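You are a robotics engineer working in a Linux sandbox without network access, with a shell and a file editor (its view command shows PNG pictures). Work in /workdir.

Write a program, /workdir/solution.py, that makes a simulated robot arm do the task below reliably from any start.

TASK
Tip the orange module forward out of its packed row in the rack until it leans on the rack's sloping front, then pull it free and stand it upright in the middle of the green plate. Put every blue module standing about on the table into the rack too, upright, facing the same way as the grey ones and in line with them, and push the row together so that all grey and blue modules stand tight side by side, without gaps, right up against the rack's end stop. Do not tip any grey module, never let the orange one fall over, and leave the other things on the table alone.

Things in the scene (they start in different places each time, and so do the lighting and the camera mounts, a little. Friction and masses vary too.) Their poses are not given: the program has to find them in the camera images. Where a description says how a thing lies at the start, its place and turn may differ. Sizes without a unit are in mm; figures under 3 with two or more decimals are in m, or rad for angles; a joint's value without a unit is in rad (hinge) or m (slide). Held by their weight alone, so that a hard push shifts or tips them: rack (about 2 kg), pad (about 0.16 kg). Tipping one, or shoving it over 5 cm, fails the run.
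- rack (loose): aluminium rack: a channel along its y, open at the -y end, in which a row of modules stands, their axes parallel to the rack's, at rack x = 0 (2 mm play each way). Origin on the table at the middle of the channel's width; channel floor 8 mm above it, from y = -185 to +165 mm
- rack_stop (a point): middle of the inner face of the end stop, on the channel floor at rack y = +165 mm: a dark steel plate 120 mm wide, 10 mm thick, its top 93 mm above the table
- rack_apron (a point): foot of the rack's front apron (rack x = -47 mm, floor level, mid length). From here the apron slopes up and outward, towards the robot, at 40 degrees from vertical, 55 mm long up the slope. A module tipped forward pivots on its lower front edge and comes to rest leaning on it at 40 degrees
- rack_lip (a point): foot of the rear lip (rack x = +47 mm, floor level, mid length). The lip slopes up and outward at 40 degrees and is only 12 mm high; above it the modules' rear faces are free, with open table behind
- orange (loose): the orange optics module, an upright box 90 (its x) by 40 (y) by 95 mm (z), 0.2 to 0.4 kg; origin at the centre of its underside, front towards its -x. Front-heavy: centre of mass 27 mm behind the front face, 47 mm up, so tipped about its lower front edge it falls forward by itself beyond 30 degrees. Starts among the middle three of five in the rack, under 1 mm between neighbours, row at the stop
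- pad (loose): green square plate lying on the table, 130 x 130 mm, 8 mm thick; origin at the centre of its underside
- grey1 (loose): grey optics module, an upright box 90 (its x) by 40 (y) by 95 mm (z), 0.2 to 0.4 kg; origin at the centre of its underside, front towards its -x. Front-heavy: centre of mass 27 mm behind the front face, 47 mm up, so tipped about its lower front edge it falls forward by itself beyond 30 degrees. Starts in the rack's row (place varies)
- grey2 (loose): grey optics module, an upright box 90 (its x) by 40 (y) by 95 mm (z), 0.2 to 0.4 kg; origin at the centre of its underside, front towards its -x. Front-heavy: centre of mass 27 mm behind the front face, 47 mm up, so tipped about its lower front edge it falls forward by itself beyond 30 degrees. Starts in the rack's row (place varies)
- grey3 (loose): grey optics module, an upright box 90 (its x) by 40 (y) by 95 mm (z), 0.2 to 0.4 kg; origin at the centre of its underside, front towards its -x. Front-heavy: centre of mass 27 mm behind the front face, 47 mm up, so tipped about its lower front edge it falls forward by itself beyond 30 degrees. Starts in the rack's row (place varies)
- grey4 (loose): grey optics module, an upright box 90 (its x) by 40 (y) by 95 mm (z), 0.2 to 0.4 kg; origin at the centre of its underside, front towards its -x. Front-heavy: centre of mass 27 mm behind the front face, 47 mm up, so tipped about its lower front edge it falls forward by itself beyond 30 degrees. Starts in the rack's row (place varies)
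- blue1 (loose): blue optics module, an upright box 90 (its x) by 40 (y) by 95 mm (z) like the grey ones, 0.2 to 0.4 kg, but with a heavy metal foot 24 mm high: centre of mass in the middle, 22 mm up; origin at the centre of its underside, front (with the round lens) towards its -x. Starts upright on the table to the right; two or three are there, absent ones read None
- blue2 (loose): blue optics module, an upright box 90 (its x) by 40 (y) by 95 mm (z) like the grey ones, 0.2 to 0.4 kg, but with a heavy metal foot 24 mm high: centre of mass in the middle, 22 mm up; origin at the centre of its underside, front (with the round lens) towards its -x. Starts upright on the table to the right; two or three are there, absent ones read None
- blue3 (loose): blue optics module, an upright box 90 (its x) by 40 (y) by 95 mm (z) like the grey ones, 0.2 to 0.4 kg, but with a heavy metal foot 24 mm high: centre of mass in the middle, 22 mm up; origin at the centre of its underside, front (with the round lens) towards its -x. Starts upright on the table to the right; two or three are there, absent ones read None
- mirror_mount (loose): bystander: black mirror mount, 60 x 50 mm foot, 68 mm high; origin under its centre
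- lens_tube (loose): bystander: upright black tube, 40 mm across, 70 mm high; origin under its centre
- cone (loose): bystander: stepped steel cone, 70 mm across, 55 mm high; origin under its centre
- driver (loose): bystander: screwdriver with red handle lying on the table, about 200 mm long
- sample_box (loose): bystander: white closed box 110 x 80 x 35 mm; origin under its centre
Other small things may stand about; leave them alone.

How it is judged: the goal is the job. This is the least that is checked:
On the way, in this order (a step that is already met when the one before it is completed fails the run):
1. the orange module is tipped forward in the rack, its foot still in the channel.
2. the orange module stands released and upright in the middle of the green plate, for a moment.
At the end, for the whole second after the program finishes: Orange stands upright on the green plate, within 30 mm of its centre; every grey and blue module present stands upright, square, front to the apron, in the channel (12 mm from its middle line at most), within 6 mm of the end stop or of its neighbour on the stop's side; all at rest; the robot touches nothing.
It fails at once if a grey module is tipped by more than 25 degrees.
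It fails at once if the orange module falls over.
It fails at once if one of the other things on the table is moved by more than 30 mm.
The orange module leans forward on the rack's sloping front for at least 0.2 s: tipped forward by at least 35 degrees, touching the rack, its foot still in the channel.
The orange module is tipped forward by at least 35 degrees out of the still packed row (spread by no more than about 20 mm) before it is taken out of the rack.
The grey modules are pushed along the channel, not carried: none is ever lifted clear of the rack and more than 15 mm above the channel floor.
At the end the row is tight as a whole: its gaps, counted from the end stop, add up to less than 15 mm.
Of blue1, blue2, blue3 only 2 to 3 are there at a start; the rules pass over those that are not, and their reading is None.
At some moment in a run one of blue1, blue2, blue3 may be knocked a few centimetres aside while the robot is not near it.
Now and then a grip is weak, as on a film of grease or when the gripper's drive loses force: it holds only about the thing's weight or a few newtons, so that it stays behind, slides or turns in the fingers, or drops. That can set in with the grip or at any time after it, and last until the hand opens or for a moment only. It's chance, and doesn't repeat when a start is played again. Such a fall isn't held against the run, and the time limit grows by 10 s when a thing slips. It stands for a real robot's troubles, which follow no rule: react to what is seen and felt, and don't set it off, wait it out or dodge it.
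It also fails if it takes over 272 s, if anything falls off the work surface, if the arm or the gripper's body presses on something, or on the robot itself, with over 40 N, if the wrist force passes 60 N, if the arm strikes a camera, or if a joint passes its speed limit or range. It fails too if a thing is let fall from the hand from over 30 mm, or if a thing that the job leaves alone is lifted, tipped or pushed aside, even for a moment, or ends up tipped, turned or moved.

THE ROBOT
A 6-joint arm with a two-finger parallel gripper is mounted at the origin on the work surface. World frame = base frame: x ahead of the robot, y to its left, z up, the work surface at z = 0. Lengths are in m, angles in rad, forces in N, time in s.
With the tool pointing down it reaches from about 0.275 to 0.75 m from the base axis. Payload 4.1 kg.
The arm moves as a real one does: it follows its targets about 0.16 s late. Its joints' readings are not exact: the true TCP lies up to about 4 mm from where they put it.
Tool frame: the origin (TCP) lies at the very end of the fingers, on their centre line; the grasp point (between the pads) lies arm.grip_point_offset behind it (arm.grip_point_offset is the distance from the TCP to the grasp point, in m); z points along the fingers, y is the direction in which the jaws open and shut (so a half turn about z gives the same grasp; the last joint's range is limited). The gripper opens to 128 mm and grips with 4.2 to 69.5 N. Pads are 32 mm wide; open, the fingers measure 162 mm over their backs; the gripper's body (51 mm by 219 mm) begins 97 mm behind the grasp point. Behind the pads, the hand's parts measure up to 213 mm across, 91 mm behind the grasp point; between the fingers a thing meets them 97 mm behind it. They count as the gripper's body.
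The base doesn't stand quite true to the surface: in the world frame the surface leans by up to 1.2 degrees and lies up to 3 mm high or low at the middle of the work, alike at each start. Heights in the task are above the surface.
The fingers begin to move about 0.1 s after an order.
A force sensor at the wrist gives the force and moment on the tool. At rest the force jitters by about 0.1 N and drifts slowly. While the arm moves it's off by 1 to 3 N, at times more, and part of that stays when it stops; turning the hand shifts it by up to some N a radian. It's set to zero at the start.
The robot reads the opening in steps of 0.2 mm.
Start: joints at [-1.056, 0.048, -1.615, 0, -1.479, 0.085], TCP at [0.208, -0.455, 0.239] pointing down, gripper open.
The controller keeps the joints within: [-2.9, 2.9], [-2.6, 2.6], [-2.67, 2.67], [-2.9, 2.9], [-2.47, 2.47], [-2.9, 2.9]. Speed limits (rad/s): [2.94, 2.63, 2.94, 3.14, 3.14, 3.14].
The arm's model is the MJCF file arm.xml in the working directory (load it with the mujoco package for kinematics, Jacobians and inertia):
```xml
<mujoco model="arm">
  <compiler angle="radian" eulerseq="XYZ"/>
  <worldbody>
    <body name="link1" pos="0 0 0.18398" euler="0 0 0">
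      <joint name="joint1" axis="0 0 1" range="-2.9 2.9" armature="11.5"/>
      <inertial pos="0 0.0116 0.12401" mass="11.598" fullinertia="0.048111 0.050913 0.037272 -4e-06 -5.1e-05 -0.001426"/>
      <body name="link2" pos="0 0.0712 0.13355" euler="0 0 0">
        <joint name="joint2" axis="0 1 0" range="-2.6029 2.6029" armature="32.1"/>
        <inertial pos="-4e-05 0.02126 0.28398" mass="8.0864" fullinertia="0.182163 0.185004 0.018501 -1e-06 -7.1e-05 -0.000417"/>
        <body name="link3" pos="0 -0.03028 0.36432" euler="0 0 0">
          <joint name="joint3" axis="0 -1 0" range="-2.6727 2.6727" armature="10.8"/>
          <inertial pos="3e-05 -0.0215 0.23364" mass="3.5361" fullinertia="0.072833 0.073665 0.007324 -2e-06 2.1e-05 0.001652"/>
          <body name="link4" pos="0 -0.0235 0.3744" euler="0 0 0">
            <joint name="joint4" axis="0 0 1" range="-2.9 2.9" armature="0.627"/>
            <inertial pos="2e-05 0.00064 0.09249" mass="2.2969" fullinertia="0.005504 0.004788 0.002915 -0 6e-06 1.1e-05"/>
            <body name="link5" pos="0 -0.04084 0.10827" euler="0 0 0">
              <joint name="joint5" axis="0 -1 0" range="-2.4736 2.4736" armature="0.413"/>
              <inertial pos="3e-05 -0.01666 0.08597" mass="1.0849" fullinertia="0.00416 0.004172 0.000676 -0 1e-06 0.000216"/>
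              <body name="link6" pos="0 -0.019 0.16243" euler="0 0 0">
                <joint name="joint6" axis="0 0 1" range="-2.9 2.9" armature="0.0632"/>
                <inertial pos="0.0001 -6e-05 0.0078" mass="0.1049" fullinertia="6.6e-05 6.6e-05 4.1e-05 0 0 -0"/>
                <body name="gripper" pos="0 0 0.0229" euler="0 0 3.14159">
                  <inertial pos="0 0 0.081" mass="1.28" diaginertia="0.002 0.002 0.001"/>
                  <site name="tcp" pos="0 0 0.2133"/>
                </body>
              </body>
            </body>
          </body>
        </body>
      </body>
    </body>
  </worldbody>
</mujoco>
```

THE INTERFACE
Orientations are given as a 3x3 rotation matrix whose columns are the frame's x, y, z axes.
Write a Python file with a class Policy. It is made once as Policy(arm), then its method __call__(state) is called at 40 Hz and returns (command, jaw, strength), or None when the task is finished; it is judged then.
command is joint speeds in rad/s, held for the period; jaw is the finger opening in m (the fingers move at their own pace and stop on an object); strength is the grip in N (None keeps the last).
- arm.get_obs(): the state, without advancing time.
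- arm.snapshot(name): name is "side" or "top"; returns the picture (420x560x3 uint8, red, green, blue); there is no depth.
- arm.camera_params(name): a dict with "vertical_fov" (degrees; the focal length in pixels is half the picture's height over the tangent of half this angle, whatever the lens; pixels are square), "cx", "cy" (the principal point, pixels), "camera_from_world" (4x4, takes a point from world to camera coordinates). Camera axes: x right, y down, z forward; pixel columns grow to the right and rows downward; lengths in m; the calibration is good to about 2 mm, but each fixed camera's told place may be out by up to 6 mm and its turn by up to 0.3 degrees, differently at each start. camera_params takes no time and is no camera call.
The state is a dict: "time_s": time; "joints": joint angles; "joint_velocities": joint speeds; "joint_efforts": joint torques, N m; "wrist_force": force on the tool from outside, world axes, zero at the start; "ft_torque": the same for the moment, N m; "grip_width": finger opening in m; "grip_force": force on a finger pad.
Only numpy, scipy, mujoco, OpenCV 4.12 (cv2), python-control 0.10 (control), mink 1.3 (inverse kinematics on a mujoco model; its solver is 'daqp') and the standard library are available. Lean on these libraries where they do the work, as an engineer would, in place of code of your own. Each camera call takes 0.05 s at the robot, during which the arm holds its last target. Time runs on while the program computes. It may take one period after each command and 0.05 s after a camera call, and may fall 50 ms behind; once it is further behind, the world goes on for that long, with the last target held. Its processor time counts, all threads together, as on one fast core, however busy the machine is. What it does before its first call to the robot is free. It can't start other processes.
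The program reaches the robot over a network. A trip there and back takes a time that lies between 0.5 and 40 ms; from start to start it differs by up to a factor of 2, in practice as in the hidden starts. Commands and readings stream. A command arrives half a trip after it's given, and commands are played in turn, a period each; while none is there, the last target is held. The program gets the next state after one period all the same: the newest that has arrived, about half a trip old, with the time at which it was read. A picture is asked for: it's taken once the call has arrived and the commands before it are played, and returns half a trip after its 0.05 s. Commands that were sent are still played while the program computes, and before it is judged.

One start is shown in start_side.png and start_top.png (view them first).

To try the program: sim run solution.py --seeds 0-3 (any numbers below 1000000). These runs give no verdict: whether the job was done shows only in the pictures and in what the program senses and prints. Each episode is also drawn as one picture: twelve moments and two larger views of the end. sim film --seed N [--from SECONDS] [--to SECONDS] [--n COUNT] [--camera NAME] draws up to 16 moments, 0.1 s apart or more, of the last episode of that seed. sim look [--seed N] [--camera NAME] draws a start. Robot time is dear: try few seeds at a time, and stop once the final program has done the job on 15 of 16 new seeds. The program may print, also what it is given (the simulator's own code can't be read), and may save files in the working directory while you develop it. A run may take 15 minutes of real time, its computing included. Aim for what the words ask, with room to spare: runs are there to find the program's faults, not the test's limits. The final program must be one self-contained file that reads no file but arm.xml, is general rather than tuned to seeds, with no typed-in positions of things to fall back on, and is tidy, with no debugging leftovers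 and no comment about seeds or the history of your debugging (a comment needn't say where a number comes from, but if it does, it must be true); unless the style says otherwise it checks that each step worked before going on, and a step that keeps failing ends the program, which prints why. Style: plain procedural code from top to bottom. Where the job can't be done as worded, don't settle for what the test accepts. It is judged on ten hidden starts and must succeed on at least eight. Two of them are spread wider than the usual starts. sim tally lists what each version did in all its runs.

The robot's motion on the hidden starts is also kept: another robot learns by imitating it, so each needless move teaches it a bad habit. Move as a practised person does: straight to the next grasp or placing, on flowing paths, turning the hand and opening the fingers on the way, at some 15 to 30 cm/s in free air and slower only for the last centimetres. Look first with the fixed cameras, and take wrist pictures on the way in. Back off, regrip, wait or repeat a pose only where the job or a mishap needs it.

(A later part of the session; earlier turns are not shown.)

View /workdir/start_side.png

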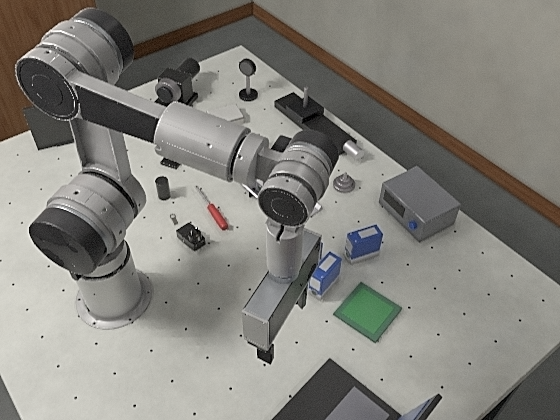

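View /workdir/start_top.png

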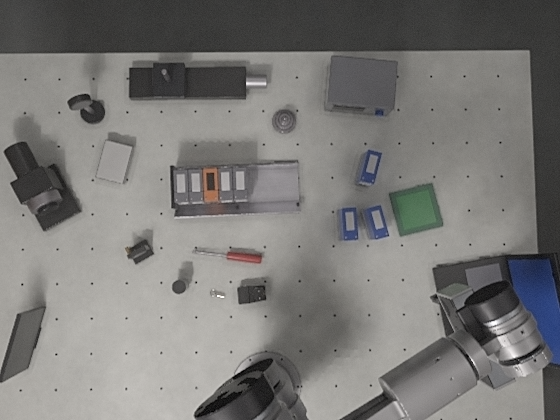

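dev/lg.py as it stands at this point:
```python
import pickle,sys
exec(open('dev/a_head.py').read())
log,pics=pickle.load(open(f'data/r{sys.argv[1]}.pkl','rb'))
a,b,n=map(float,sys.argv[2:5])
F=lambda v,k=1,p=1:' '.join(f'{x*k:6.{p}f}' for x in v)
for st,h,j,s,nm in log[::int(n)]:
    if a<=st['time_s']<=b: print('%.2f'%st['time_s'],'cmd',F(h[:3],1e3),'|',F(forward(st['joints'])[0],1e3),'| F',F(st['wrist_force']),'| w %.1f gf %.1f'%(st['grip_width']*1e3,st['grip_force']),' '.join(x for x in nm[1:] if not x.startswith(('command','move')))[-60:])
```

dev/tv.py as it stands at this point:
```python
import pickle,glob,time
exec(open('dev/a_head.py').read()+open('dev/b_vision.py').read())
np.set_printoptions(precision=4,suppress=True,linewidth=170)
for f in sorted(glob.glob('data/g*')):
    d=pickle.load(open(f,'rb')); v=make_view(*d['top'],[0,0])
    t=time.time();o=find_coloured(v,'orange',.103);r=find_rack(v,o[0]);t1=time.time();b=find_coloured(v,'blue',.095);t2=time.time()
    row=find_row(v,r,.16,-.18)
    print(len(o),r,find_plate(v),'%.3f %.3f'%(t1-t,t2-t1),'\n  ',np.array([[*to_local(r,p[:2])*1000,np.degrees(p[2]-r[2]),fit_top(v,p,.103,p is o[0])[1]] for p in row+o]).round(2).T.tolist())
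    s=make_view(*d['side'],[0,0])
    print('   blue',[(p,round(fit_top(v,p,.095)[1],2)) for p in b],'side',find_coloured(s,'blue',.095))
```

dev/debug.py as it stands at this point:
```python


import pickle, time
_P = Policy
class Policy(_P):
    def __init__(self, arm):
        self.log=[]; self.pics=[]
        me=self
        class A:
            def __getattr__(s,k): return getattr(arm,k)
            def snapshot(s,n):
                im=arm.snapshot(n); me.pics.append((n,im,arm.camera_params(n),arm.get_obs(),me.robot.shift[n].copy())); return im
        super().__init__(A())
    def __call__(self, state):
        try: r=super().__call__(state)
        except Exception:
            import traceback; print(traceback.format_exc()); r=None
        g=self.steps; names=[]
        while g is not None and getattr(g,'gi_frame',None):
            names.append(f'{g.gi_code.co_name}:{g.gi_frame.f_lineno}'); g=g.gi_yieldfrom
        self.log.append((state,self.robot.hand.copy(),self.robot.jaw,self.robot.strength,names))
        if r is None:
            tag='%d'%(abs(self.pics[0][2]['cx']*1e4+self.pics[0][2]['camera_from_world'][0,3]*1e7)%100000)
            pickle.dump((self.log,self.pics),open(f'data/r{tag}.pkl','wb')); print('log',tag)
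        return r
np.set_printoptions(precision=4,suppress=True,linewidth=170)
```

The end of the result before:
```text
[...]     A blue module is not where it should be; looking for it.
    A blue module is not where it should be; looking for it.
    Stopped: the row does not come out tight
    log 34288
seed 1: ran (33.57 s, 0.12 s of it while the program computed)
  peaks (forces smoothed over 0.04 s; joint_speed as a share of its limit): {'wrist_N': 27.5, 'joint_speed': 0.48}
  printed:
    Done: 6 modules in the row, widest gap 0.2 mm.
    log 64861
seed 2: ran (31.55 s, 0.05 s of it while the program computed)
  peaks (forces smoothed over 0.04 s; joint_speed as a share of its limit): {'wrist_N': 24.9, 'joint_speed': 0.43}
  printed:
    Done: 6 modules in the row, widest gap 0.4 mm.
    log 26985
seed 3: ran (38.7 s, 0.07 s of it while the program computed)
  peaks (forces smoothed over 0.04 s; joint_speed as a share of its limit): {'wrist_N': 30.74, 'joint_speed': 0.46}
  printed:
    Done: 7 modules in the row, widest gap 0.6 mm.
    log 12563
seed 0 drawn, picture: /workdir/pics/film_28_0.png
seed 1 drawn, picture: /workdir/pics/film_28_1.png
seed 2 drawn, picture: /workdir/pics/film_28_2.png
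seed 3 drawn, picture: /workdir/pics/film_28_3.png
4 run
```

```bash
cd /workdir; cat > dev/pp.py <<'E'
import pickle,sys,cv2,numpy as np
log,pics=pickle.load(open(f'data/r{sys.argv[1]}.pkl','rb'))
print([(i,p[0],round(p[3]['time_s'],1)) for i,p in enumerate(pics)])
o=[cv2.resize(pics[int(i)][1][100:340,140:460],None,fx=2,fy=2,interpolation=cv2.INTER_CUBIC) for i in sys.argv[2:]]
while len(o)%3: o.append(o[0]*0)
cv2.imwrite('/tmp/m.png',np.vstack([np.hstack(o[i:i+3]) for i in range(0,len(o),3)])[...,::-1])
E
python dev/pp.py 34288 1 2 3 4 5 6 7 8 9; python dev/lg.py 64861 15.5 25 4
```

View /tmp/m.png

View /workdir/pics/film_28_3.png

```text
[(0, 'top', 0.1), (1, 'top', 3.5), (2, 'top', 7.4), (3, 'side', 7.4), (4, 'side', 14.2), (5, 'top', 15.6), (6, 'top', 16.6), (7, 'side', 18.3), (8, 'top', 19.8), (9, 'top', 20.8), (10, 'side', 22.5), (11, 'top', 23.9), (12, 'top', 25.0), (13, 'side', 26.7), (14, 'top', 28.1), (15, 'top', 29.1), (16, 'side', 30.9), (17, 'top', 32.3), (18, 'top', 33.3), (19, 'side', 35.0), (20, 'top', 36.4), (21, 'top', 37.5), (22, 'side', 39.2), (23, 'top', 40.6), (24, 'top', 41.6), (25, 'side', 43.3), (26, 'top', 44.8), (27, 'top', 45.8), (28, 'side', 47.5), (29, 'top', 48.9), (30, 'top', 50.0), (31, 'side', 51.7), (32, 'top', 53.1), (33, 'top', 54.1), (34, 'side', 55.9), (35, 'top', 57.3), (36, 'top', 58.3), (37, 'side', 60.0), (38, 'top', 61.5), (39, 'top', 62.5), (40, 'side', 64.2), (41, 'top', 65.6), (42, 'top', 66.7), (43, 'side', 68.4), (44, 'top', 69.8), (45, 'top', 70.8)]
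15.52 cmd  465.3 -228.4   52.1 |  463.9 -227.9   62.3 | F   -0.8    1.7   -0.5 | w 110.0 gf 0.0 seat_blue:743 follow:346
15.68 cmd  465.3 -228.4   52.0 |  463.9 -227.9   51.7 | F   -0.8    1.5   -0.9 | w 110.0 gf 0.0 seat_blue:747 await_grip:385
15.78 cmd  465.3 -228.4   52.0 |  465.4 -228.4   52.2 | F   -0.6    1.3   -0.5 | w 109.3 gf 0.0 seat_blue:747 await_grip:385
15.88 cmd  465.3 -228.4   52.0 |  466.2 -228.7   53.2 | F   -1.4    1.1    0.2 | w 93.7 gf 0.1 seat_blue:747 await_grip:385
15.98 cmd  465.3 -228.4   52.0 |  466.5 -228.8   53.3 | F   -0.9    1.4   -3.6 | w 89.9 gf 30.0 seat_blue:750 carry:407 follow:346
16.08 cmd  465.3 -228.4   53.4 |  466.5 -228.8   53.3 | F   -0.7    1.2   -3.4 | w 89.9 gf 30.0 seat_blue:750 carry:407 follow:346
16.18 cmd  465.3 -228.4   58.8 |  466.5 -228.8   53.3 | F   -0.6    1.3   -3.5 | w 89.9 gf 30.0 seat_blue:750 carry:407 follow:346
16.28 cmd  465.3 -228.4   69.6 |  465.1 -228.2   54.4 | F   -0.6    1.5   -4.7 | w 89.9 gf 30.0 seat_blue:750 carry:407 follow:346
16.38 cmd  465.4 -228.3   83.8 |  464.2 -227.8   60.3 | F   -0.6    1.3   -4.7 | w 89.9 gf 30.0 seat_blue:750 carry:407 follow:346
16.48 cmd  466.8 -226.7   97.5 |  465.0 -228.0   72.5 | F   -1.2    1.0   -4.6 | w 89.9 gf 30.0 seat_blue:750 carry:407 follow:346
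16.58 cmd  472.9 -219.9  107.1 |  467.0 -228.3   88.2 | F   -1.1    0.7   -3.6 | w 89.9 gf 30.0 seat_blue:750 carry:407 follow:346
16.68 cmd  485.0 -206.5  111.2 |  471.0 -225.9  102.2 | F   -1.0    0.1   -2.0 | w 89.9 gf 30.0 seat_blue:750 carry:407 follow:346
16.78 cmd  500.9 -188.9  112.0 |  478.8 -217.6  110.9 | F   -1.5    0.2   -2.6 | w 89.9 gf 30.0 seat_blue:750 carry:407 follow:346
16.88 cmd  517.6 -170.3  112.0 |  491.2 -203.1  114.0 | F   -1.0    0.5   -2.6 | w 89.9 gf 30.0 seat_blue:750 carry:407 follow:346
16.98 cmd  534.3 -151.7  112.0 |  506.3 -185.2  114.1 | F   -1.3    0.8   -2.3 | w 89.9 gf 30.0 seat_blue:750 carry:407 follow:346
17.08 cmd  551.0 -133.1  112.0 |  522.4 -166.3  113.5 | F   -0.8    0.8   -4.3 | w 89.9 gf 30.0 seat_blue:750 carry:407 follow:346
17.18 cmd  567.7 -114.5  112.0 |  538.9 -147.5  113.2 | F   -0.4    1.7   -4.1 | w 89.9 gf 30.0 seat_blue:750 carry:407 follow:346
17.28 cmd  584.5  -96.0  112.0 |  555.6 -128.7  113.2 | F   -0.1    0.6   -4.0 | w 89.9 gf 30.0 seat_blue:750 carry:407 follow:346
17.38 cmd  601.1  -77.4  112.0 |  572.2 -110.1  113.3 | F   -1.0    0.6   -4.9 | w 89.9 gf 30.0 seat_blue:750 carry:407 follow:346
17.48 cmd  615.9  -58.7  112.0 |  588.9  -91.4  113.3 | F    0.2    1.1   -4.0 | w 89.9 gf 30.0 seat_blue:750 carry:407 follow:346
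17.58 cmd  625.2  -39.6  112.0 |  605.1  -72.7  113.2 | F   -0.2    1.3   -3.6 | w 89.9 gf 30.0 seat_blue:750 carry:407 follow:346
17.68 cmd  627.6  -20.1  112.0 |  619.0  -53.9  112.7 | F   -0.2    1.1   -3.0 | w 89.9 gf 30.0 seat_blue:750 carry:407 follow:346
17.78 cmd  625.9   -0.3  112.0 |  627.1  -34.6  111.7 | F    0.8    1.1   -3.6 | w 89.9 gf 30.0 seat_blue:750 carry:407 follow:346
17.88 cmd  623.4   19.5  112.0 |  628.6  -14.9  111.1 | F    1.0    1.5   -3.0 | w 89.9 gf 30.0 seat_blue:750 carry:407 follow:346
17.98 cmd  620.8   39.4  112.0 |  626.4    4.9  111.5 | F   -0.5    1.1   -3.9 | w 89.9 gf 30.0 seat_blue:750 carry:407 follow:346
18.08 cmd  618.3   59.2  112.0 |  623.6   24.7  112.3 | F    0.1    1.3   -3.7 | w 89.9 gf 30.0 seat_blue:750 carry:407 follow:346
18.18 cmd  615.8   78.7  111.7 |  621.2   44.6  112.9 | F   -0.2    1.4   -3.0 | w 89.9 gf 30.0 seat_blue:750 carry:407 follow:346
18.28 cmd  613.7   95.1  109.1 |  618.8   64.4  112.9 | F   -0.3    1.8   -3.0 | w 89.9 gf 30.0 seat_blue:750 carry:407 follow:346
18.38 cmd  612.4  104.8  101.5 |  616.7   83.2  112.2 | F   -0.4    1.7   -2.8 | w 89.9 gf 30.0 seat_blue:750 carry:411 follow:346
18.48 cmd  612.0  108.1   89.3 |  615.6   98.0  109.1 | F   -0.9    2.4   -2.0 | w 89.9 gf 10.0 seat_blue:750 carry:411 follow:346
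18.58 cmd  612.0  108.5   76.8 |  614.7  106.0  100.6 | F   -0.8    2.5   -2.6 | w 89.9 gf 10.0 seat_blue:750 carry:411 follow:346
18.68 cmd  612.0  108.5   68.2 |  613.0  107.9   87.2 | F   -0.4    1.0   -3.2 | w 89.9 gf 10.0 seat_blue:750 carry:411 follow:346
18.78 cmd  612.0  108.5   63.4 |  611.1  107.3   74.0 | F   -1.6    1.7   -3.8 | w 89.9 gf 10.0 seat_blue:750 carry:411 follow:346
18.88 cmd  612.0  108.5   60.3 |  610.6  107.2   65.6 | F   -0.8    0.9   -3.9 | w 89.9 gf 10.0 seat_blue:750 carry:411 follow:346
18.98 cmd  612.0  108.5   58.1 |  611.8  107.4   62.3 | F   -3.7    0.7    1.3 | w 89.9 gf 10.0 seat_blue:752 push_row:719 follow:346
19.08 cmd  611.9  108.6   59.1 |  612.0  107.6   61.2 | F   -7.8    0.1    9.2 | w 89.9 gf 10.0 seat_blue:752 push_row:719 follow:346
19.18 cmd  611.6  111.1   60.8 |  612.4  107.7   61.1 | F   -7.9   -0.4   14.5 | w 89.9 gf 30.0 seat_blue:752 push_row:721 follow:346
19.28 cmd  610.9  116.6   61.1 |  612.4  108.1   61.2 | F   -6.0   -2.6    5.6 | w 89.9 gf 30.0 seat_blue:752 push_row:721 follow:346
19.38 cmd  610.1  122.6   61.1 |  611.9  111.1   61.2 | F   -4.1   -1.0   -0.4 | w 89.9 gf 30.0 seat_blue:752 push_row:721 follow:346
19.48 cmd  609.4  128.6   61.1 |  611.5  116.6   61.7 | F   -3.8   -0.7   -1.2 | w 89.9 gf 30.0 seat_blue:752 push_row:721 follow:346
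19.58 cmd  608.6  134.5   61.1 |  611.1  123.2   62.2 | F   -3.4   -0.6   -1.1 | w 89.9 gf 30.0 seat_blue:752 push_row:721 follow:346
19.68 cmd  607.9  140.5   61.1 |  610.2  129.7   62.1 | F   -4.4   -1.3   -0.4 | w 89.9 gf 30.0 seat_blue:752 push_row:721 follow:346
19.78 cmd  607.1  146.4   61.1 |  609.2  135.8   61.8 | F   -3.4   -1.8    0.1 | w 89.9 gf 30.0 seat_blue:752 push_row:721 follow:346
19.88 cmd  606.3  152.3   61.1 |  608.2  141.8   61.5 | F   -4.0   -1.1   -0.1 | w 89.9 gf 30.0 seat_blue:752 push_row:721 follow:346
19.98 cmd  605.8  156.7   61.1 |  607.4  147.7   61.5 | F   -4.9   -1.0   -0.3 | w 89.9 gf 30.0 seat_blue:752 push_row:721 follow:346
20.08 cmd  605.5  158.7   61.1 |  606.7  153.3   61.5 | F   -5.1   -0.6   -0.0 | w 89.9 gf 30.0 seat_blue:752 push_row:721 follow:346
20.18 cmd  605.3  160.3   61.1 |  606.3  157.1   61.5 | F   -4.8   -0.9    0.5 | w 89.9 gf 30.0 seat_blue:752 push_row:721 follow:346
20.28 cmd  605.1  161.9   61.1 |  606.0  159.1   61.5 | F   -4.9   -1.1   -0.0 | w 89.9 gf 30.0 seat_blue:752 push_row:721 follow:346
20.38 cmd  604.9  163.5   61.1 |  605.8  160.5   61.5 | F   -4.3   -1.2    0.1 | w 89.9 gf 30.0 seat_blue:752 push_row:721 follow:346
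20.48 cmd  604.7  165.0   61.1 |  605.7  162.1   61.6 | F   -4.7   -1.4   -0.2 | w 89.9 gf 30.0 seat_blue:752 push_row:721 follow:346
20.58 cmd  604.5  166.6   61.1 |  605.6  163.4   61.6 | F   -1.8   -5.3   -1.4 | w 89.9 gf 30.0 seat_blue:752 push_row:721 follow:346
20.68 cmd  604.3  168.2   61.1 |  605.6  164.7   61.6 | F   -0.7   -5.7   -1.8 | w 89.9 gf 30.0 seat_blue:752 push_row:721 follow:346
20.78 cmd  604.1  169.8   61.1 |  605.6  166.3   61.6 | F   -0.2   -5.7   -2.1 | w 89.9 gf 30.0 seat_blue:752 push_row:721 follow:346
20.88 cmd  603.9  171.4   61.1 |  605.5  167.9   61.6 | F   -0.3   -5.7   -2.7 | w 89.9 gf 30.0 seat_blue:752 push_row:721 follow:346
20.98 cmd  603.8  172.4   61.1 |  605.4  169.6   61.6 | F    0.1   -5.3   -2.4 | w 89.9 gf 30.0 seat_blue:752 push_row:721 follow:346
21.08 cmd  603.7  172.5   61.1 |  605.3  171.0   61.6 | F   -0.2   -5.3   -2.4 | w 89.9 gf 30.0 seat_blue:752 push_row:721 follow:346
21.24 cmd  603.9  171.2   60.1 |  605.2  171.9   61.6 | F   -0.6   -3.8   -0.9 | w 89.9 gf 30.0 seat_blue:761 await_release:393
21.34 cmd  603.9  171.2   60.1 |  605.4  172.2   61.5 | F   -0.2    1.2    0.0 | w 93.2 gf 0.0 seat_blue:761 await_release:393
21.44 cmd  603.9  171.2   60.2 |  605.7  172.4   61.4 | F   -0.5    0.9    0.1 | w 106.9 gf 0.0 seat_blue:732 follow:346
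21.54 cmd  603.9  171.2   62.5 |  605.4  172.3   61.1 | F   -0.5    1.1    0.1 | w 109.7 gf 0.0 seat_blue:732 follow:346
21.64 cmd  603.9  171.2   71.4 |  604.7  172.0   61.1 | F   -0.0    1.3    0.1 | w 110.0 gf 0.0 seat_blue:732 follow:346
21.74 cmd  603.9  171.2   87.9 |  602.7  171.1   63.4 | F   -0.7    0.8   -0.9 | w 110.0 gf 0.0 seat_blue:732 follow:346
21.84 cmd  603.7  170.8  107.3 |  602.0  170.7   73.5 | F   -0.5    0.9   -0.8 | w 110.0 gf 0.0 seat_blue:732 follow:346
21.94 cmd  601.5  166.3  123.7 |  603.6  171.1   92.0 | F   -0.1    1.3   -0.8 | w 110.0 gf 0.0 seat_blue:734 follow:346
22.04 cmd  594.6  152.4  132.6 |  605.3  170.6  112.5 | F    0.3    1.7    0.8 | w 110.0 gf 0.0 seat_blue:734 follow:346
22.14 cmd  583.5  130.2  134.9 |  603.6  164.3  127.8 | F    0.9    3.2    0.8 | w 110.0 gf 0.0 seat_blue:734 follow:346
22.24 cmd  571.0  105.3  135.0 |  595.9  148.6  134.7 | F    1.4    2.9    0.8 | w 110.0 gf 0.0 seat_blue:734 follow:346
22.34 cmd  558.5   80.3  135.0 |  582.8  125.5  136.3 | F   -1.0    1.1    0.9 | w 110.0 gf 0.0 seat_blue:734 follow:346
22.44 cmd  546.0   55.2  135.0 |  569.3  100.2  136.6 | F    0.7    0.9    0.7 | w 110.0 gf 0.0 seat_blue:734 follow:346
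22.54 cmd  533.5   30.2  135.0 |  556.6   74.9  137.1 | F   -0.2    1.1   -0.1 | w 110.0 gf 0.0 seat_blue:734 follow:346
22.64 cmd  521.0    5.1  135.0 |  544.3   49.8  137.4 | F   -0.9   -0.3    1.2 | w 110.0 gf 0.0 seat_blue:734 follow:346
22.74 cmd  508.4  -19.9  135.0 |  531.8   24.8  137.4 | F   -0.3    0.4    0.1 | w 110.0 gf 0.0 seat_blue:734 follow:346
22.84 cmd  495.9  -45.0  135.0 |  519.3   -0.3  137.3 | F   -0.4    2.1    0.5 | w 110.0 gf 0.0 seat_blue:734 follow:346
22.94 cmd  483.4  -70.0  135.0 |  506.7  -25.3  137.2 | F   -0.3    1.7    1.1 | w 110.0 gf 0.0 seat_blue:734 follow:346
23.04 cmd  470.9  -95.1  135.0 |  494.2  -50.4  137.2 | F   -0.1    1.2   -0.6 | w 110.0 gf 0.0 seat_blue:734 follow:346
23.14 cmd  458.4 -120.1  135.0 |  481.7  -75.4  137.3 | F   -0.3    1.1   -0.9 | w 110.0 gf 0.0 seat_blue:734 follow:346
23.24 cmd  445.9 -145.2  135.0 |  469.2 -100.5  137.2 | F   -0.2    1.2    0.5 | w 110.0 gf 0.0 seat_blue:734 follow:346
23.34 cmd  433.3 -170.2  135.0 |  456.7 -125.5  137.2 | F   -1.4    1.1    0.2 | w 110.0 gf 0.0 seat_blue:734 follow:346
23.44 cmd  420.8 -195.3  135.0 |  444.2 -150.6  137.2 | F   -0.5    1.2   -0.3 | w 110.0 gf 0.0 seat_blue:734 follow:346
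23.54 cmd  408.3 -220.3  135.0 |  431.6 -175.6  137.3 | F   -0.3    1.6   -0.4 | w 110.0 gf 0.0 seat_blue:734 follow:346
23.64 cmd  395.8 -245.3  135.0 |  419.1 -200.7  137.3 | F   -1.2    1.3   -0.5 | w 110.0 gf 0.0 seat_blue:734 follow:346
23.74 cmd  384.1 -268.7  135.0 |  406.3 -225.6  137.3 | F   -0.3    0.5   -0.0 | w 110.0 gf 0.0 seat_blue:734 follow:346
23.84 cmd  376.0 -285.0  135.0 |  393.8 -250.1  137.3 | F   -0.7    0.5    0.1 | w 110.0 gf 0.0 seat_blue:734 follow:346
23.94 cmd  372.8 -291.5  135.0 |  383.0 -271.7  137.3 | F   -0.2    0.5    0.2 | w 110.0 gf 0.0 seat_blue:734 follow:346
24.04 cmd  372.4 -292.3  135.0 |  375.8 -286.0  136.9 | F   -0.4    0.4    0.0 | w 110.0 gf 0.0 seat_blue:734 follow:346
24.21 cmd  372.4 -292.3  134.0 |  372.9 -291.8  135.9 | F   -0.3    1.1    0.3 | w 110.0 gf 0.0 seat_blue:743 follow:346
24.31 cmd  372.4 -292.3  127.0 |  373.2 -291.9  135.7 | F   -0.2    1.3    0.3 | w 110.0 gf 0.0 seat_blue:743 follow:346
24.41 cmd  372.4 -292.3  113.0 |  374.6 -292.8  134.0 | F   -0.0    1.4    0.8 | w 110.0 gf 0.0 seat_blue:743 follow:346
24.51 cmd  372.4 -292.3   97.0 |  375.4 -293.4  125.8 | F    0.9    0.9    0.8 | w 110.0 gf 0.0 seat_blue:743 follow:346
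24.61 cmd  372.4 -292.3   81.0 |  374.1 -292.8  110.5 | F   -0.0    1.4    0.3 | w 110.0 gf 0.0 seat_blue:743 follow:346
24.71 cmd  372.4 -292.3   65.6 |  372.4 -291.7   93.0 | F   -0.1    2.1   -0.3 | w 110.0 gf 0.0 seat_blue:743 follow:346
24.81 cmd  372.4 -292.3   55.1 |  371.8 -291.5   76.7 | F    0.6    1.5   -0.4 | w 110.0 gf 0.0 seat_blue:743 follow:346
24.91 cmd  372.4 -292.3   52.1 |  371.1 -291.2   62.4 | F   -0.1    1.1   -1.2 | w 110.0 gf 0.0 seat_blue:743 follow:346
```

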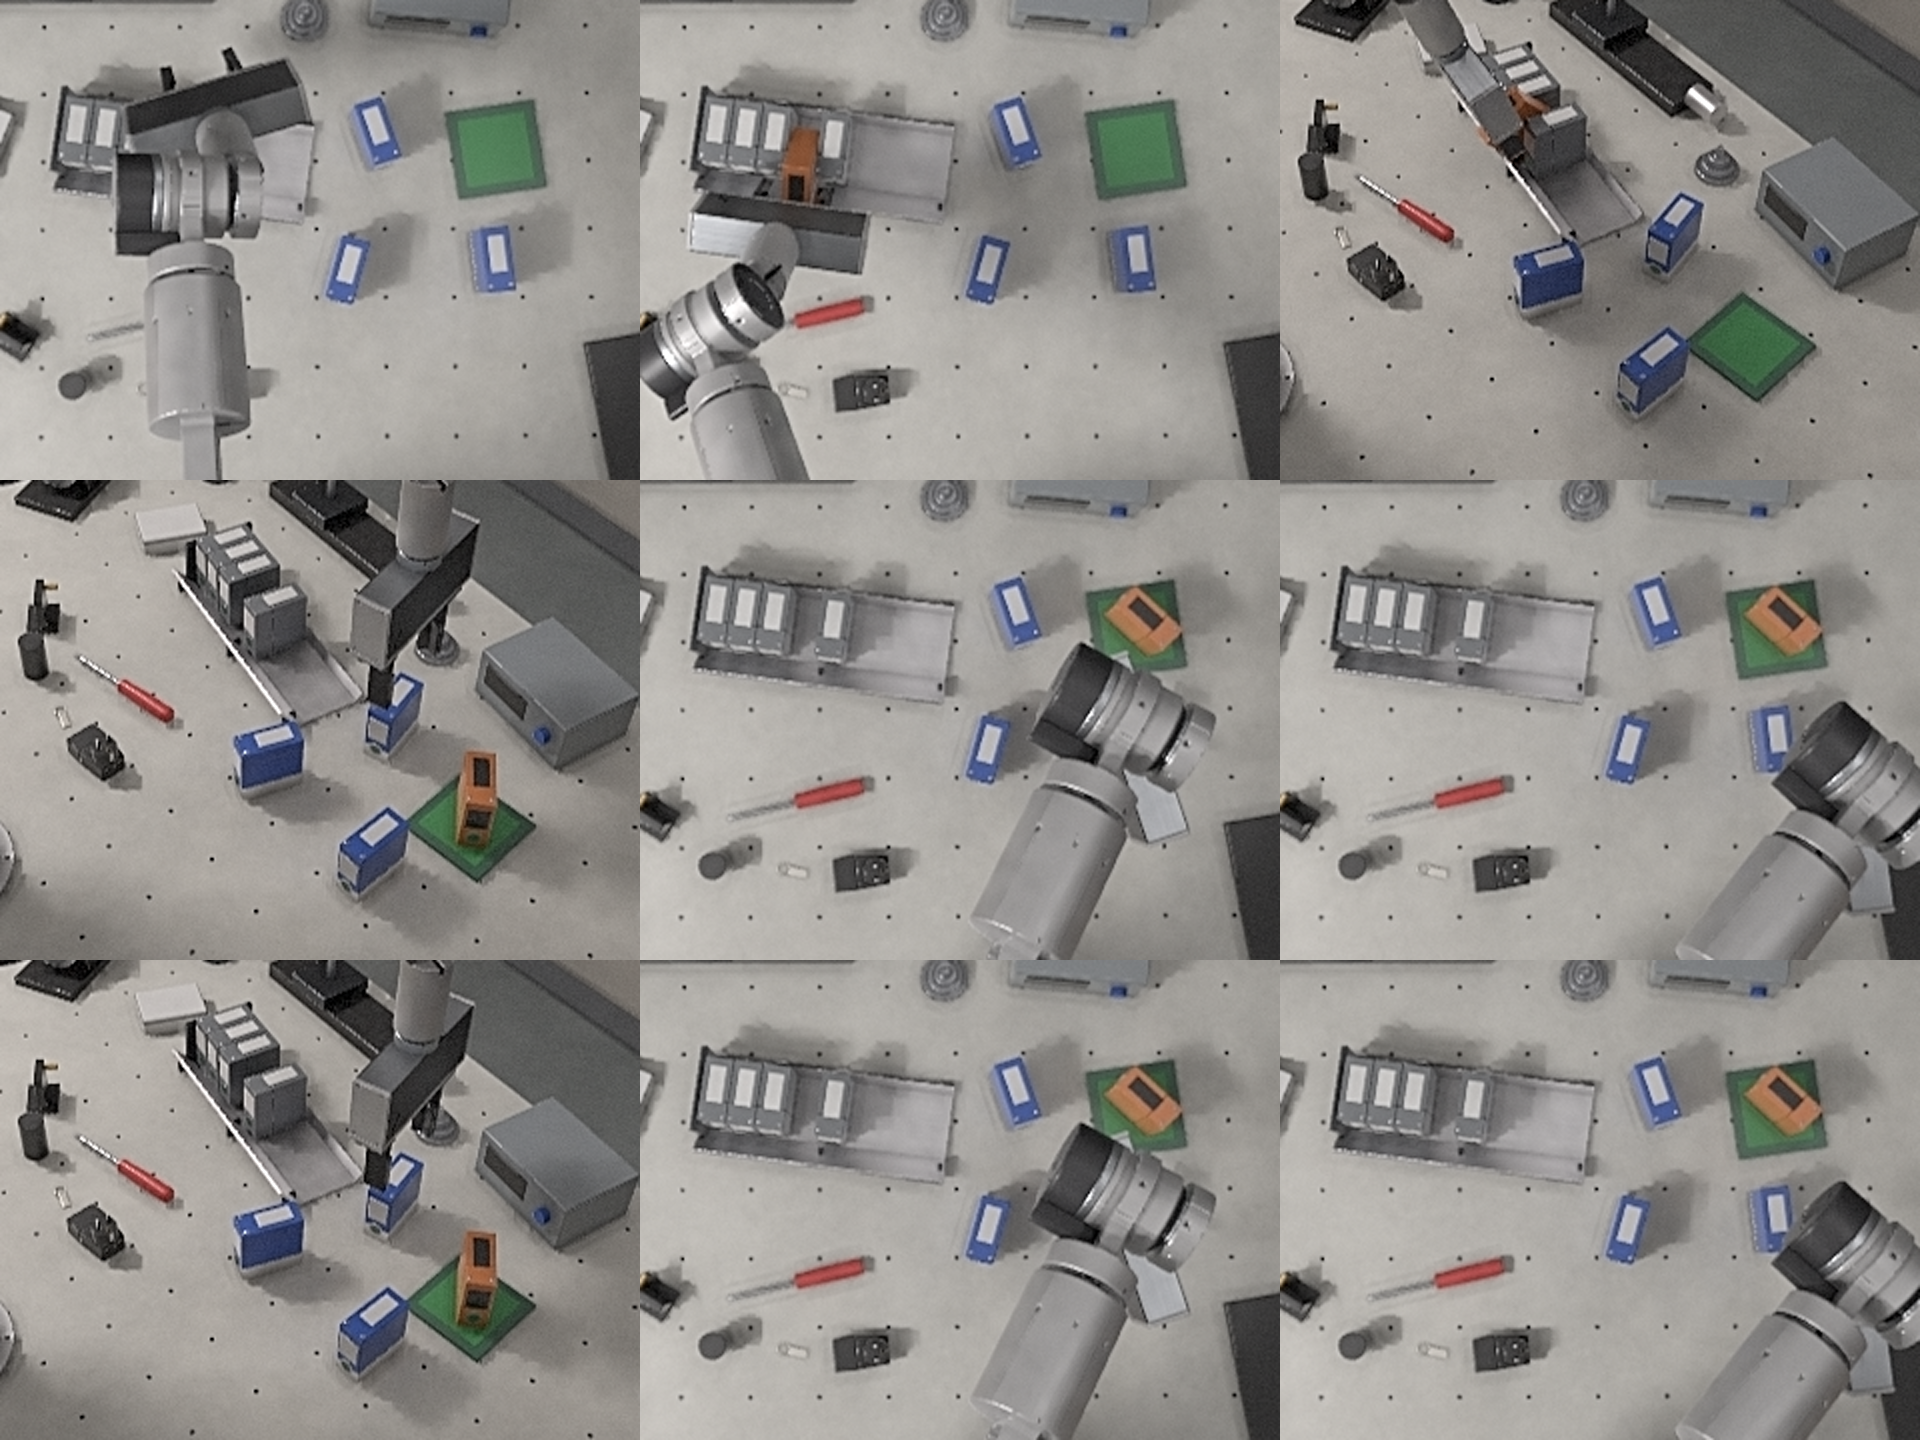

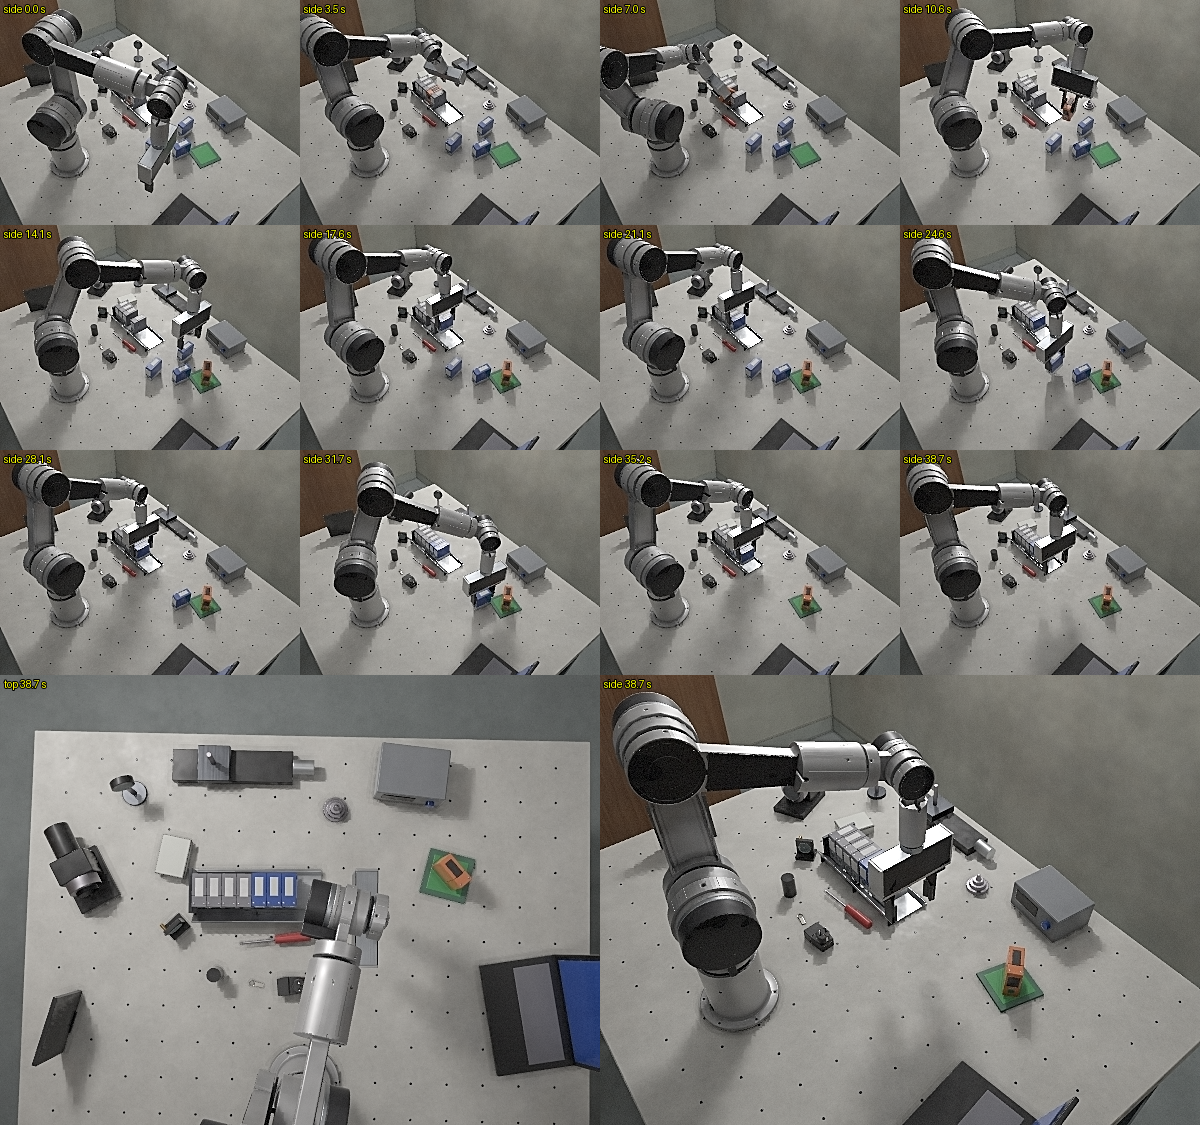

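```bash
cd /workdir; cat > dev/an.py <<'E'
import pickle,sys
import matplotlib
E
python dev/an.py 2>&1 | tail -1; cat > dev/an.py <<'E'
import pickle,sys
exec(open('dev/a_head.py').read()+open('dev/b_vision.py').read())
np.set_printoptions(precision=1,suppress=True,linewidth=220)
for tag in sys.argv[1:]:
    log,pics=pickle.load(open(f'data/r{tag}.pkl','rb'))
    sh=pics[-1][4]; v=make_view(*pics[0][1:3],sh); o=find_coloured(v,'orange',ROW_TOP)[0]; rack=rack_under(find_row(v,o,.135,-.135)+[o])
    print('==',tag,'shift',sh*1e3,'orange y',(to_local(rack,o[:2])*1e3))
    for p in pics[1:]:
        if p[0]=='top':
            r=find_row(make_view(*p[1:3],sh),rack,.18,-.18)
            if len(r)>3: print('  t%.1f'%p[3]['time_s'],np.array([to_local(rack,q[:2])*1e3 for q in r]).T.tolist().__repr__() if 0 else np.array([to_local(rack,q[:2])*1e3 for q in r]).T.ravel())
    seg=[]
    for k,(st,h,j,s,nm) in enumerate(log):
        if any('push_row' in n for n in nm): seg.append(k)
        elif seg:
            ks=list(range(seg[0]-6,seg[-1]+9,4)); seg=[]
            P=np.array([[*to_local(rack,forward(log[i][0]['joints'])[0][:2]),forward(log[i][0]['joints'])[0][2]] for i in ks])*1e3
            F=np.array([[*(log[i][0]['wrist_force'][:2]@turn(rack[2])),log[i][0]['wrist_force'][2]] for i in ks])
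            print(' push t=%.1f x'%st['time_s'],P[[0,3,-1],0],'z',P[[1,3,-1],2]);print('   y ',P[:,1]);print('   Fx',F[:,0]);print('   Fy',F[:,1]);print('   Fz',F[:,2])
E
python dev/an.py 64861 26985 12563
```

```text
== 64861 shift [ 9.5 -9. ] orange y [ 0.4 22.9]
  t7.6 [  0.    0.    0.9   1.  145.  104.5  64.1 -17.4]
  t15.7 [  0.1  -0.1  -0.   -0.2 145.  104.6  64.6 -17.6]
  t25.1 [  1.5   1.6   1.7   1.6   3.7 154.1 114.1  73.9  34.   -6.2]
  t32.2 [  1.7   1.7   1.9   1.8   3.6   4.2 154.6 114.7  74.6  34.6  -5.6 -45.7]
 push t=21.1 x [-1.5  0.4  1.3] z [63.5 61.1 61.5]
   y  [-72.7 -72.6 -72.5 -72.3 -72.3 -70.9 -66.4 -60.1 -53.5 -47.2 -41.1 -35.1 -29.1 -24.2 -21.4 -19.8 -18.4 -16.8 -15.6 -14.2 -12.6 -10.9  -9.3  -8.1  -7.8]
   Fx [-0.8 -0.4 -7.4 -7.8 -7.2 -5.4 -4.  -3.3 -3.7 -4.  -3.7 -4.5 -4.9 -5.  -4.9 -4.9 -4.6 -4.4 -1.7 -1.1 -0.9 -0.7 -0.7 -0.8 -1.6]
   Fy [ 1.4  0.9  1.   1.2 -1.1 -1.1 -0.1 -0.1 -0.5 -0.6 -0.7 -0.7 -0.3  0.2 -0.1 -0.6 -0.4 -2.6 -5.7 -5.4 -5.6 -5.4 -5.  -4.8 -3.4]
   Fz [-4.  -3.8  4.7 14.6 12.1  2.4 -0.8 -1.3 -0.7 -0.3 -0.1 -0.2 -0.2  0.3  0.4 -0.2 -0.4  0.5 -1.8 -2.  -2.4 -2.5 -2.6 -2.4 -0.4]
 push t=30.2 x [-1.4  1.2  1.5] z [62.  61.2 61. ]
   y  [-70.1 -69.9 -69.8 -69.8 -69.7 -68.6 -64.2 -58.7 -54.6 -52.4 -50.8 -49.3 -47.7 -46.  -44.4 -43.4 -43.3]
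   Fx [-0.9 -0.3 -6.6 -8.4 -8.6 -5.6 -4.1 -3.5 -4.  -3.9 -3.9 -3.9 -3.8 -3.9 -4.  -1.6  2.1]
   Fy [ 1.3  1.4  1.4  1.  -0.7 -2.3 -1.2 -0.5 -0.8 -1.3 -1.1 -1.3 -1.3 -1.4 -1.  -8.  -0.7]
   Fz [-4.4 -3.9 19.9 19.8 25.  12.4  3.1  6.9  7.3  7.7  7.5  7.3  7.5  7.5  7.5  6.5  1. ]
== 26985 shift [-4.2 -0.8] orange y [ -0.1 103.3]
  t7.6 [  0.2   0.2  -0.1   0.3 144.9  63.2  22.8 -18.1]
  t15.4 [  0.1   0.1  -0.1   0.3 145.3  62.8  22.8 -18.1]
  t24.1 [  1.6   1.2   1.3   1.5   3.5 155.6 115.1  75.1  35.1  -5.1]
  t30.2 [  1.7   1.1   1.2   1.4   3.6   3.5 156.1 116.   76.   35.6  -4.6 -44.6]
 push t=20.6 x [-1.4  0.1  1.3] z [62.2 59.8 59.9]
   y  [-73.5 -73.  -72.7 -72.6 -72.6 -71.2 -66.7 -60.5 -54.4 -48.4 -42.4 -36.3 -30.4 -25.2 -22.  -20.2 -18.6 -17.4 -15.9 -14.3 -12.7 -11.   -9.5  -8.2  -7.8]
   Fx [  0.1  -0.3  -9.4 -10.3  -9.6  -4.5  -4.4  -5.8  -5.5  -5.9  -5.7  -5.4  -5.7  -5.6  -5.9  -5.6  -5.3  -2.3  -1.3  -1.   -0.8  -0.7  -0.4  -0.5  -1.7]
   Fy [-0.   0.3 -0.4 -0.8 -2.9 -1.5 -0.9 -2.3 -4.2 -4.5 -4.  -3.5 -3.4 -3.7 -3.6 -4.  -3.2 -7.2 -6.8 -6.8 -7.2 -6.7 -6.8 -6.4 -3.7]
   Fz [-4.6 -3.4  8.6 19.9 19.1 -0.  -0.5 -0.4  1.7  1.9  1.   0.5  0.8  1.3  1.6  1.2  0.2 -1.4 -2.  -2.4 -2.2 -2.2 -2.8 -2.3  2.2]
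 push t=28.3 x [-1.3  1.3  1.4] z [62.3 60.6 60.5]
   y  [-70.  -69.6 -69.2 -69.1 -69.1 -67.7 -63.2 -57.2 -52.6 -50.2 -48.6 -47.8 -47.4]
   Fx [-0.  -0.5 -6.5 -8.3 -7.9 -3.  -2.2 -2.5 -2.9 -3.4 -2.8 -1.6  0.5]
   Fy [  0.1   0.2  -0.2  -1.2  -3.4  -1.7  -2.4  -1.5  -2.2  -2.5  -2.5 -10.6  -0.3]
   Fz [-4.3 -3.2 20.7 20.8 23.1  2.8  2.3  5.9  8.9  9.1  8.   8.   0.3]
== 12563 shift [2.6 5.6] orange y [-0.4 23.2]
  t7.3 [ -0.   -0.    0.2   0.3 145.  104.9  63.8 -17.5]
  t15.1 [ -0.   -0.    0.1   0.1 145.2 105.1  65.5 -18.2]
  t23.6 [  0.6   0.7   0.9   0.7   3.1 155.3 115.4  74.8  35.   -4.9]
  t31.3 [  0.7   0.8   1.    0.7   3.2   3.3 155.7 116.1  76.1  35.5  -4.3 -44.2]
  t37.3 [  0.9   0.9   1.1   0.7   3.3   3.4   3.5 156.1 116.3  76.8  36.2  -4.1 -43.7 -84.2]
 push t=20.3 x [-1.6  0.3  1. ] z [62.1 59.7 59.7]
   y  [-73.4 -73.  -72.8 -72.7 -72.7 -71.6 -67.3 -61.2 -54.8 -48.7 -42.7 -36.7 -30.7 -25.4 -22.1 -20.2 -18.6 -17.2 -16.  -14.5 -12.9 -11.2  -9.6  -8.3  -7.9]
   Fx [ -0.5  -0.3  -9.5 -10.1 -11.3  -6.4  -3.7  -5.4  -6.1  -6.1  -6.3  -6.   -6.3  -6.3  -6.1  -5.9  -5.8  -3.1  -1.5  -0.9  -0.9  -0.8  -0.8  -0.9  -3.6]
   Fy [-0.6 -0.3 -1.3 -1.2 -3.3 -4.  -1.6 -1.9 -2.8 -2.6 -2.7 -2.7 -3.3 -2.8 -3.2 -3.1 -2.8 -8.4 -8.9 -7.9 -7.8 -7.9 -8.5 -7.9 -3. ]
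   Fz [-4.3 -3.4 17.2 20.6 24.6  8.4 -1.   0.3  1.5  1.4  2.2  0.9  1.2  2.   2.3  1.4  1.4  0.1 -1.3 -1.9 -1.8 -2.2 -2.1 -2.   4.4]
 push t=27.7 x [-1.2  1.1  1.9] z [61.9 59.9 59.5]
   y  [-70.  -69.5 -69.3 -69.2 -69.2 -68.1 -63.8 -57.8 -53.2 -50.8 -49.1 -47.8 -47.2 -46.6]
   Fx [-0.3 -0.1 -6.5 -8.6 -9.7 -4.  -1.9 -3.  -3.5 -4.  -3.1 -1.6 -5.3  0.5]
   Fy [ -0.7  -0.3  -0.6  -1.   -2.9  -4.2  -1.2  -1.3  -2.2  -2.8  -3.1 -11.7  -4.5  -0.4]
   Fz [-4.5 -3.8 19.8 20.6 24.8  8.5 -2.9  1.5  6.   6.8  6.2  4.3 16.   0.1]
 push t=35.4 x [-1.3  1.2  1.3] z [61.6 59.7 59.3]
   y  [-99.6 -99.4 -99.3 -99.3 -99.3 -98.3 -95.1 -92.2 -89.9 -88.2 -86.6 -86.1 -85.7]
   Fx [-0.3 -0.3 -5.5 -8.2 -9.3 -3.5 -2.2 -1.5 -1.3 -2.3 -2.5 -1.6 -1.1]
   Fy [ -0.3  -0.2   0.4  -0.6  -2.3  -3.5  -2.   -0.9  -1.5  -2.3  -6.6 -11.   -0.6]
   Fz [-3.9 -3.4 21.1 21.  25.5  8.6  4.3  0.4  1.5  4.9  5.6  8.  -0.5]
```

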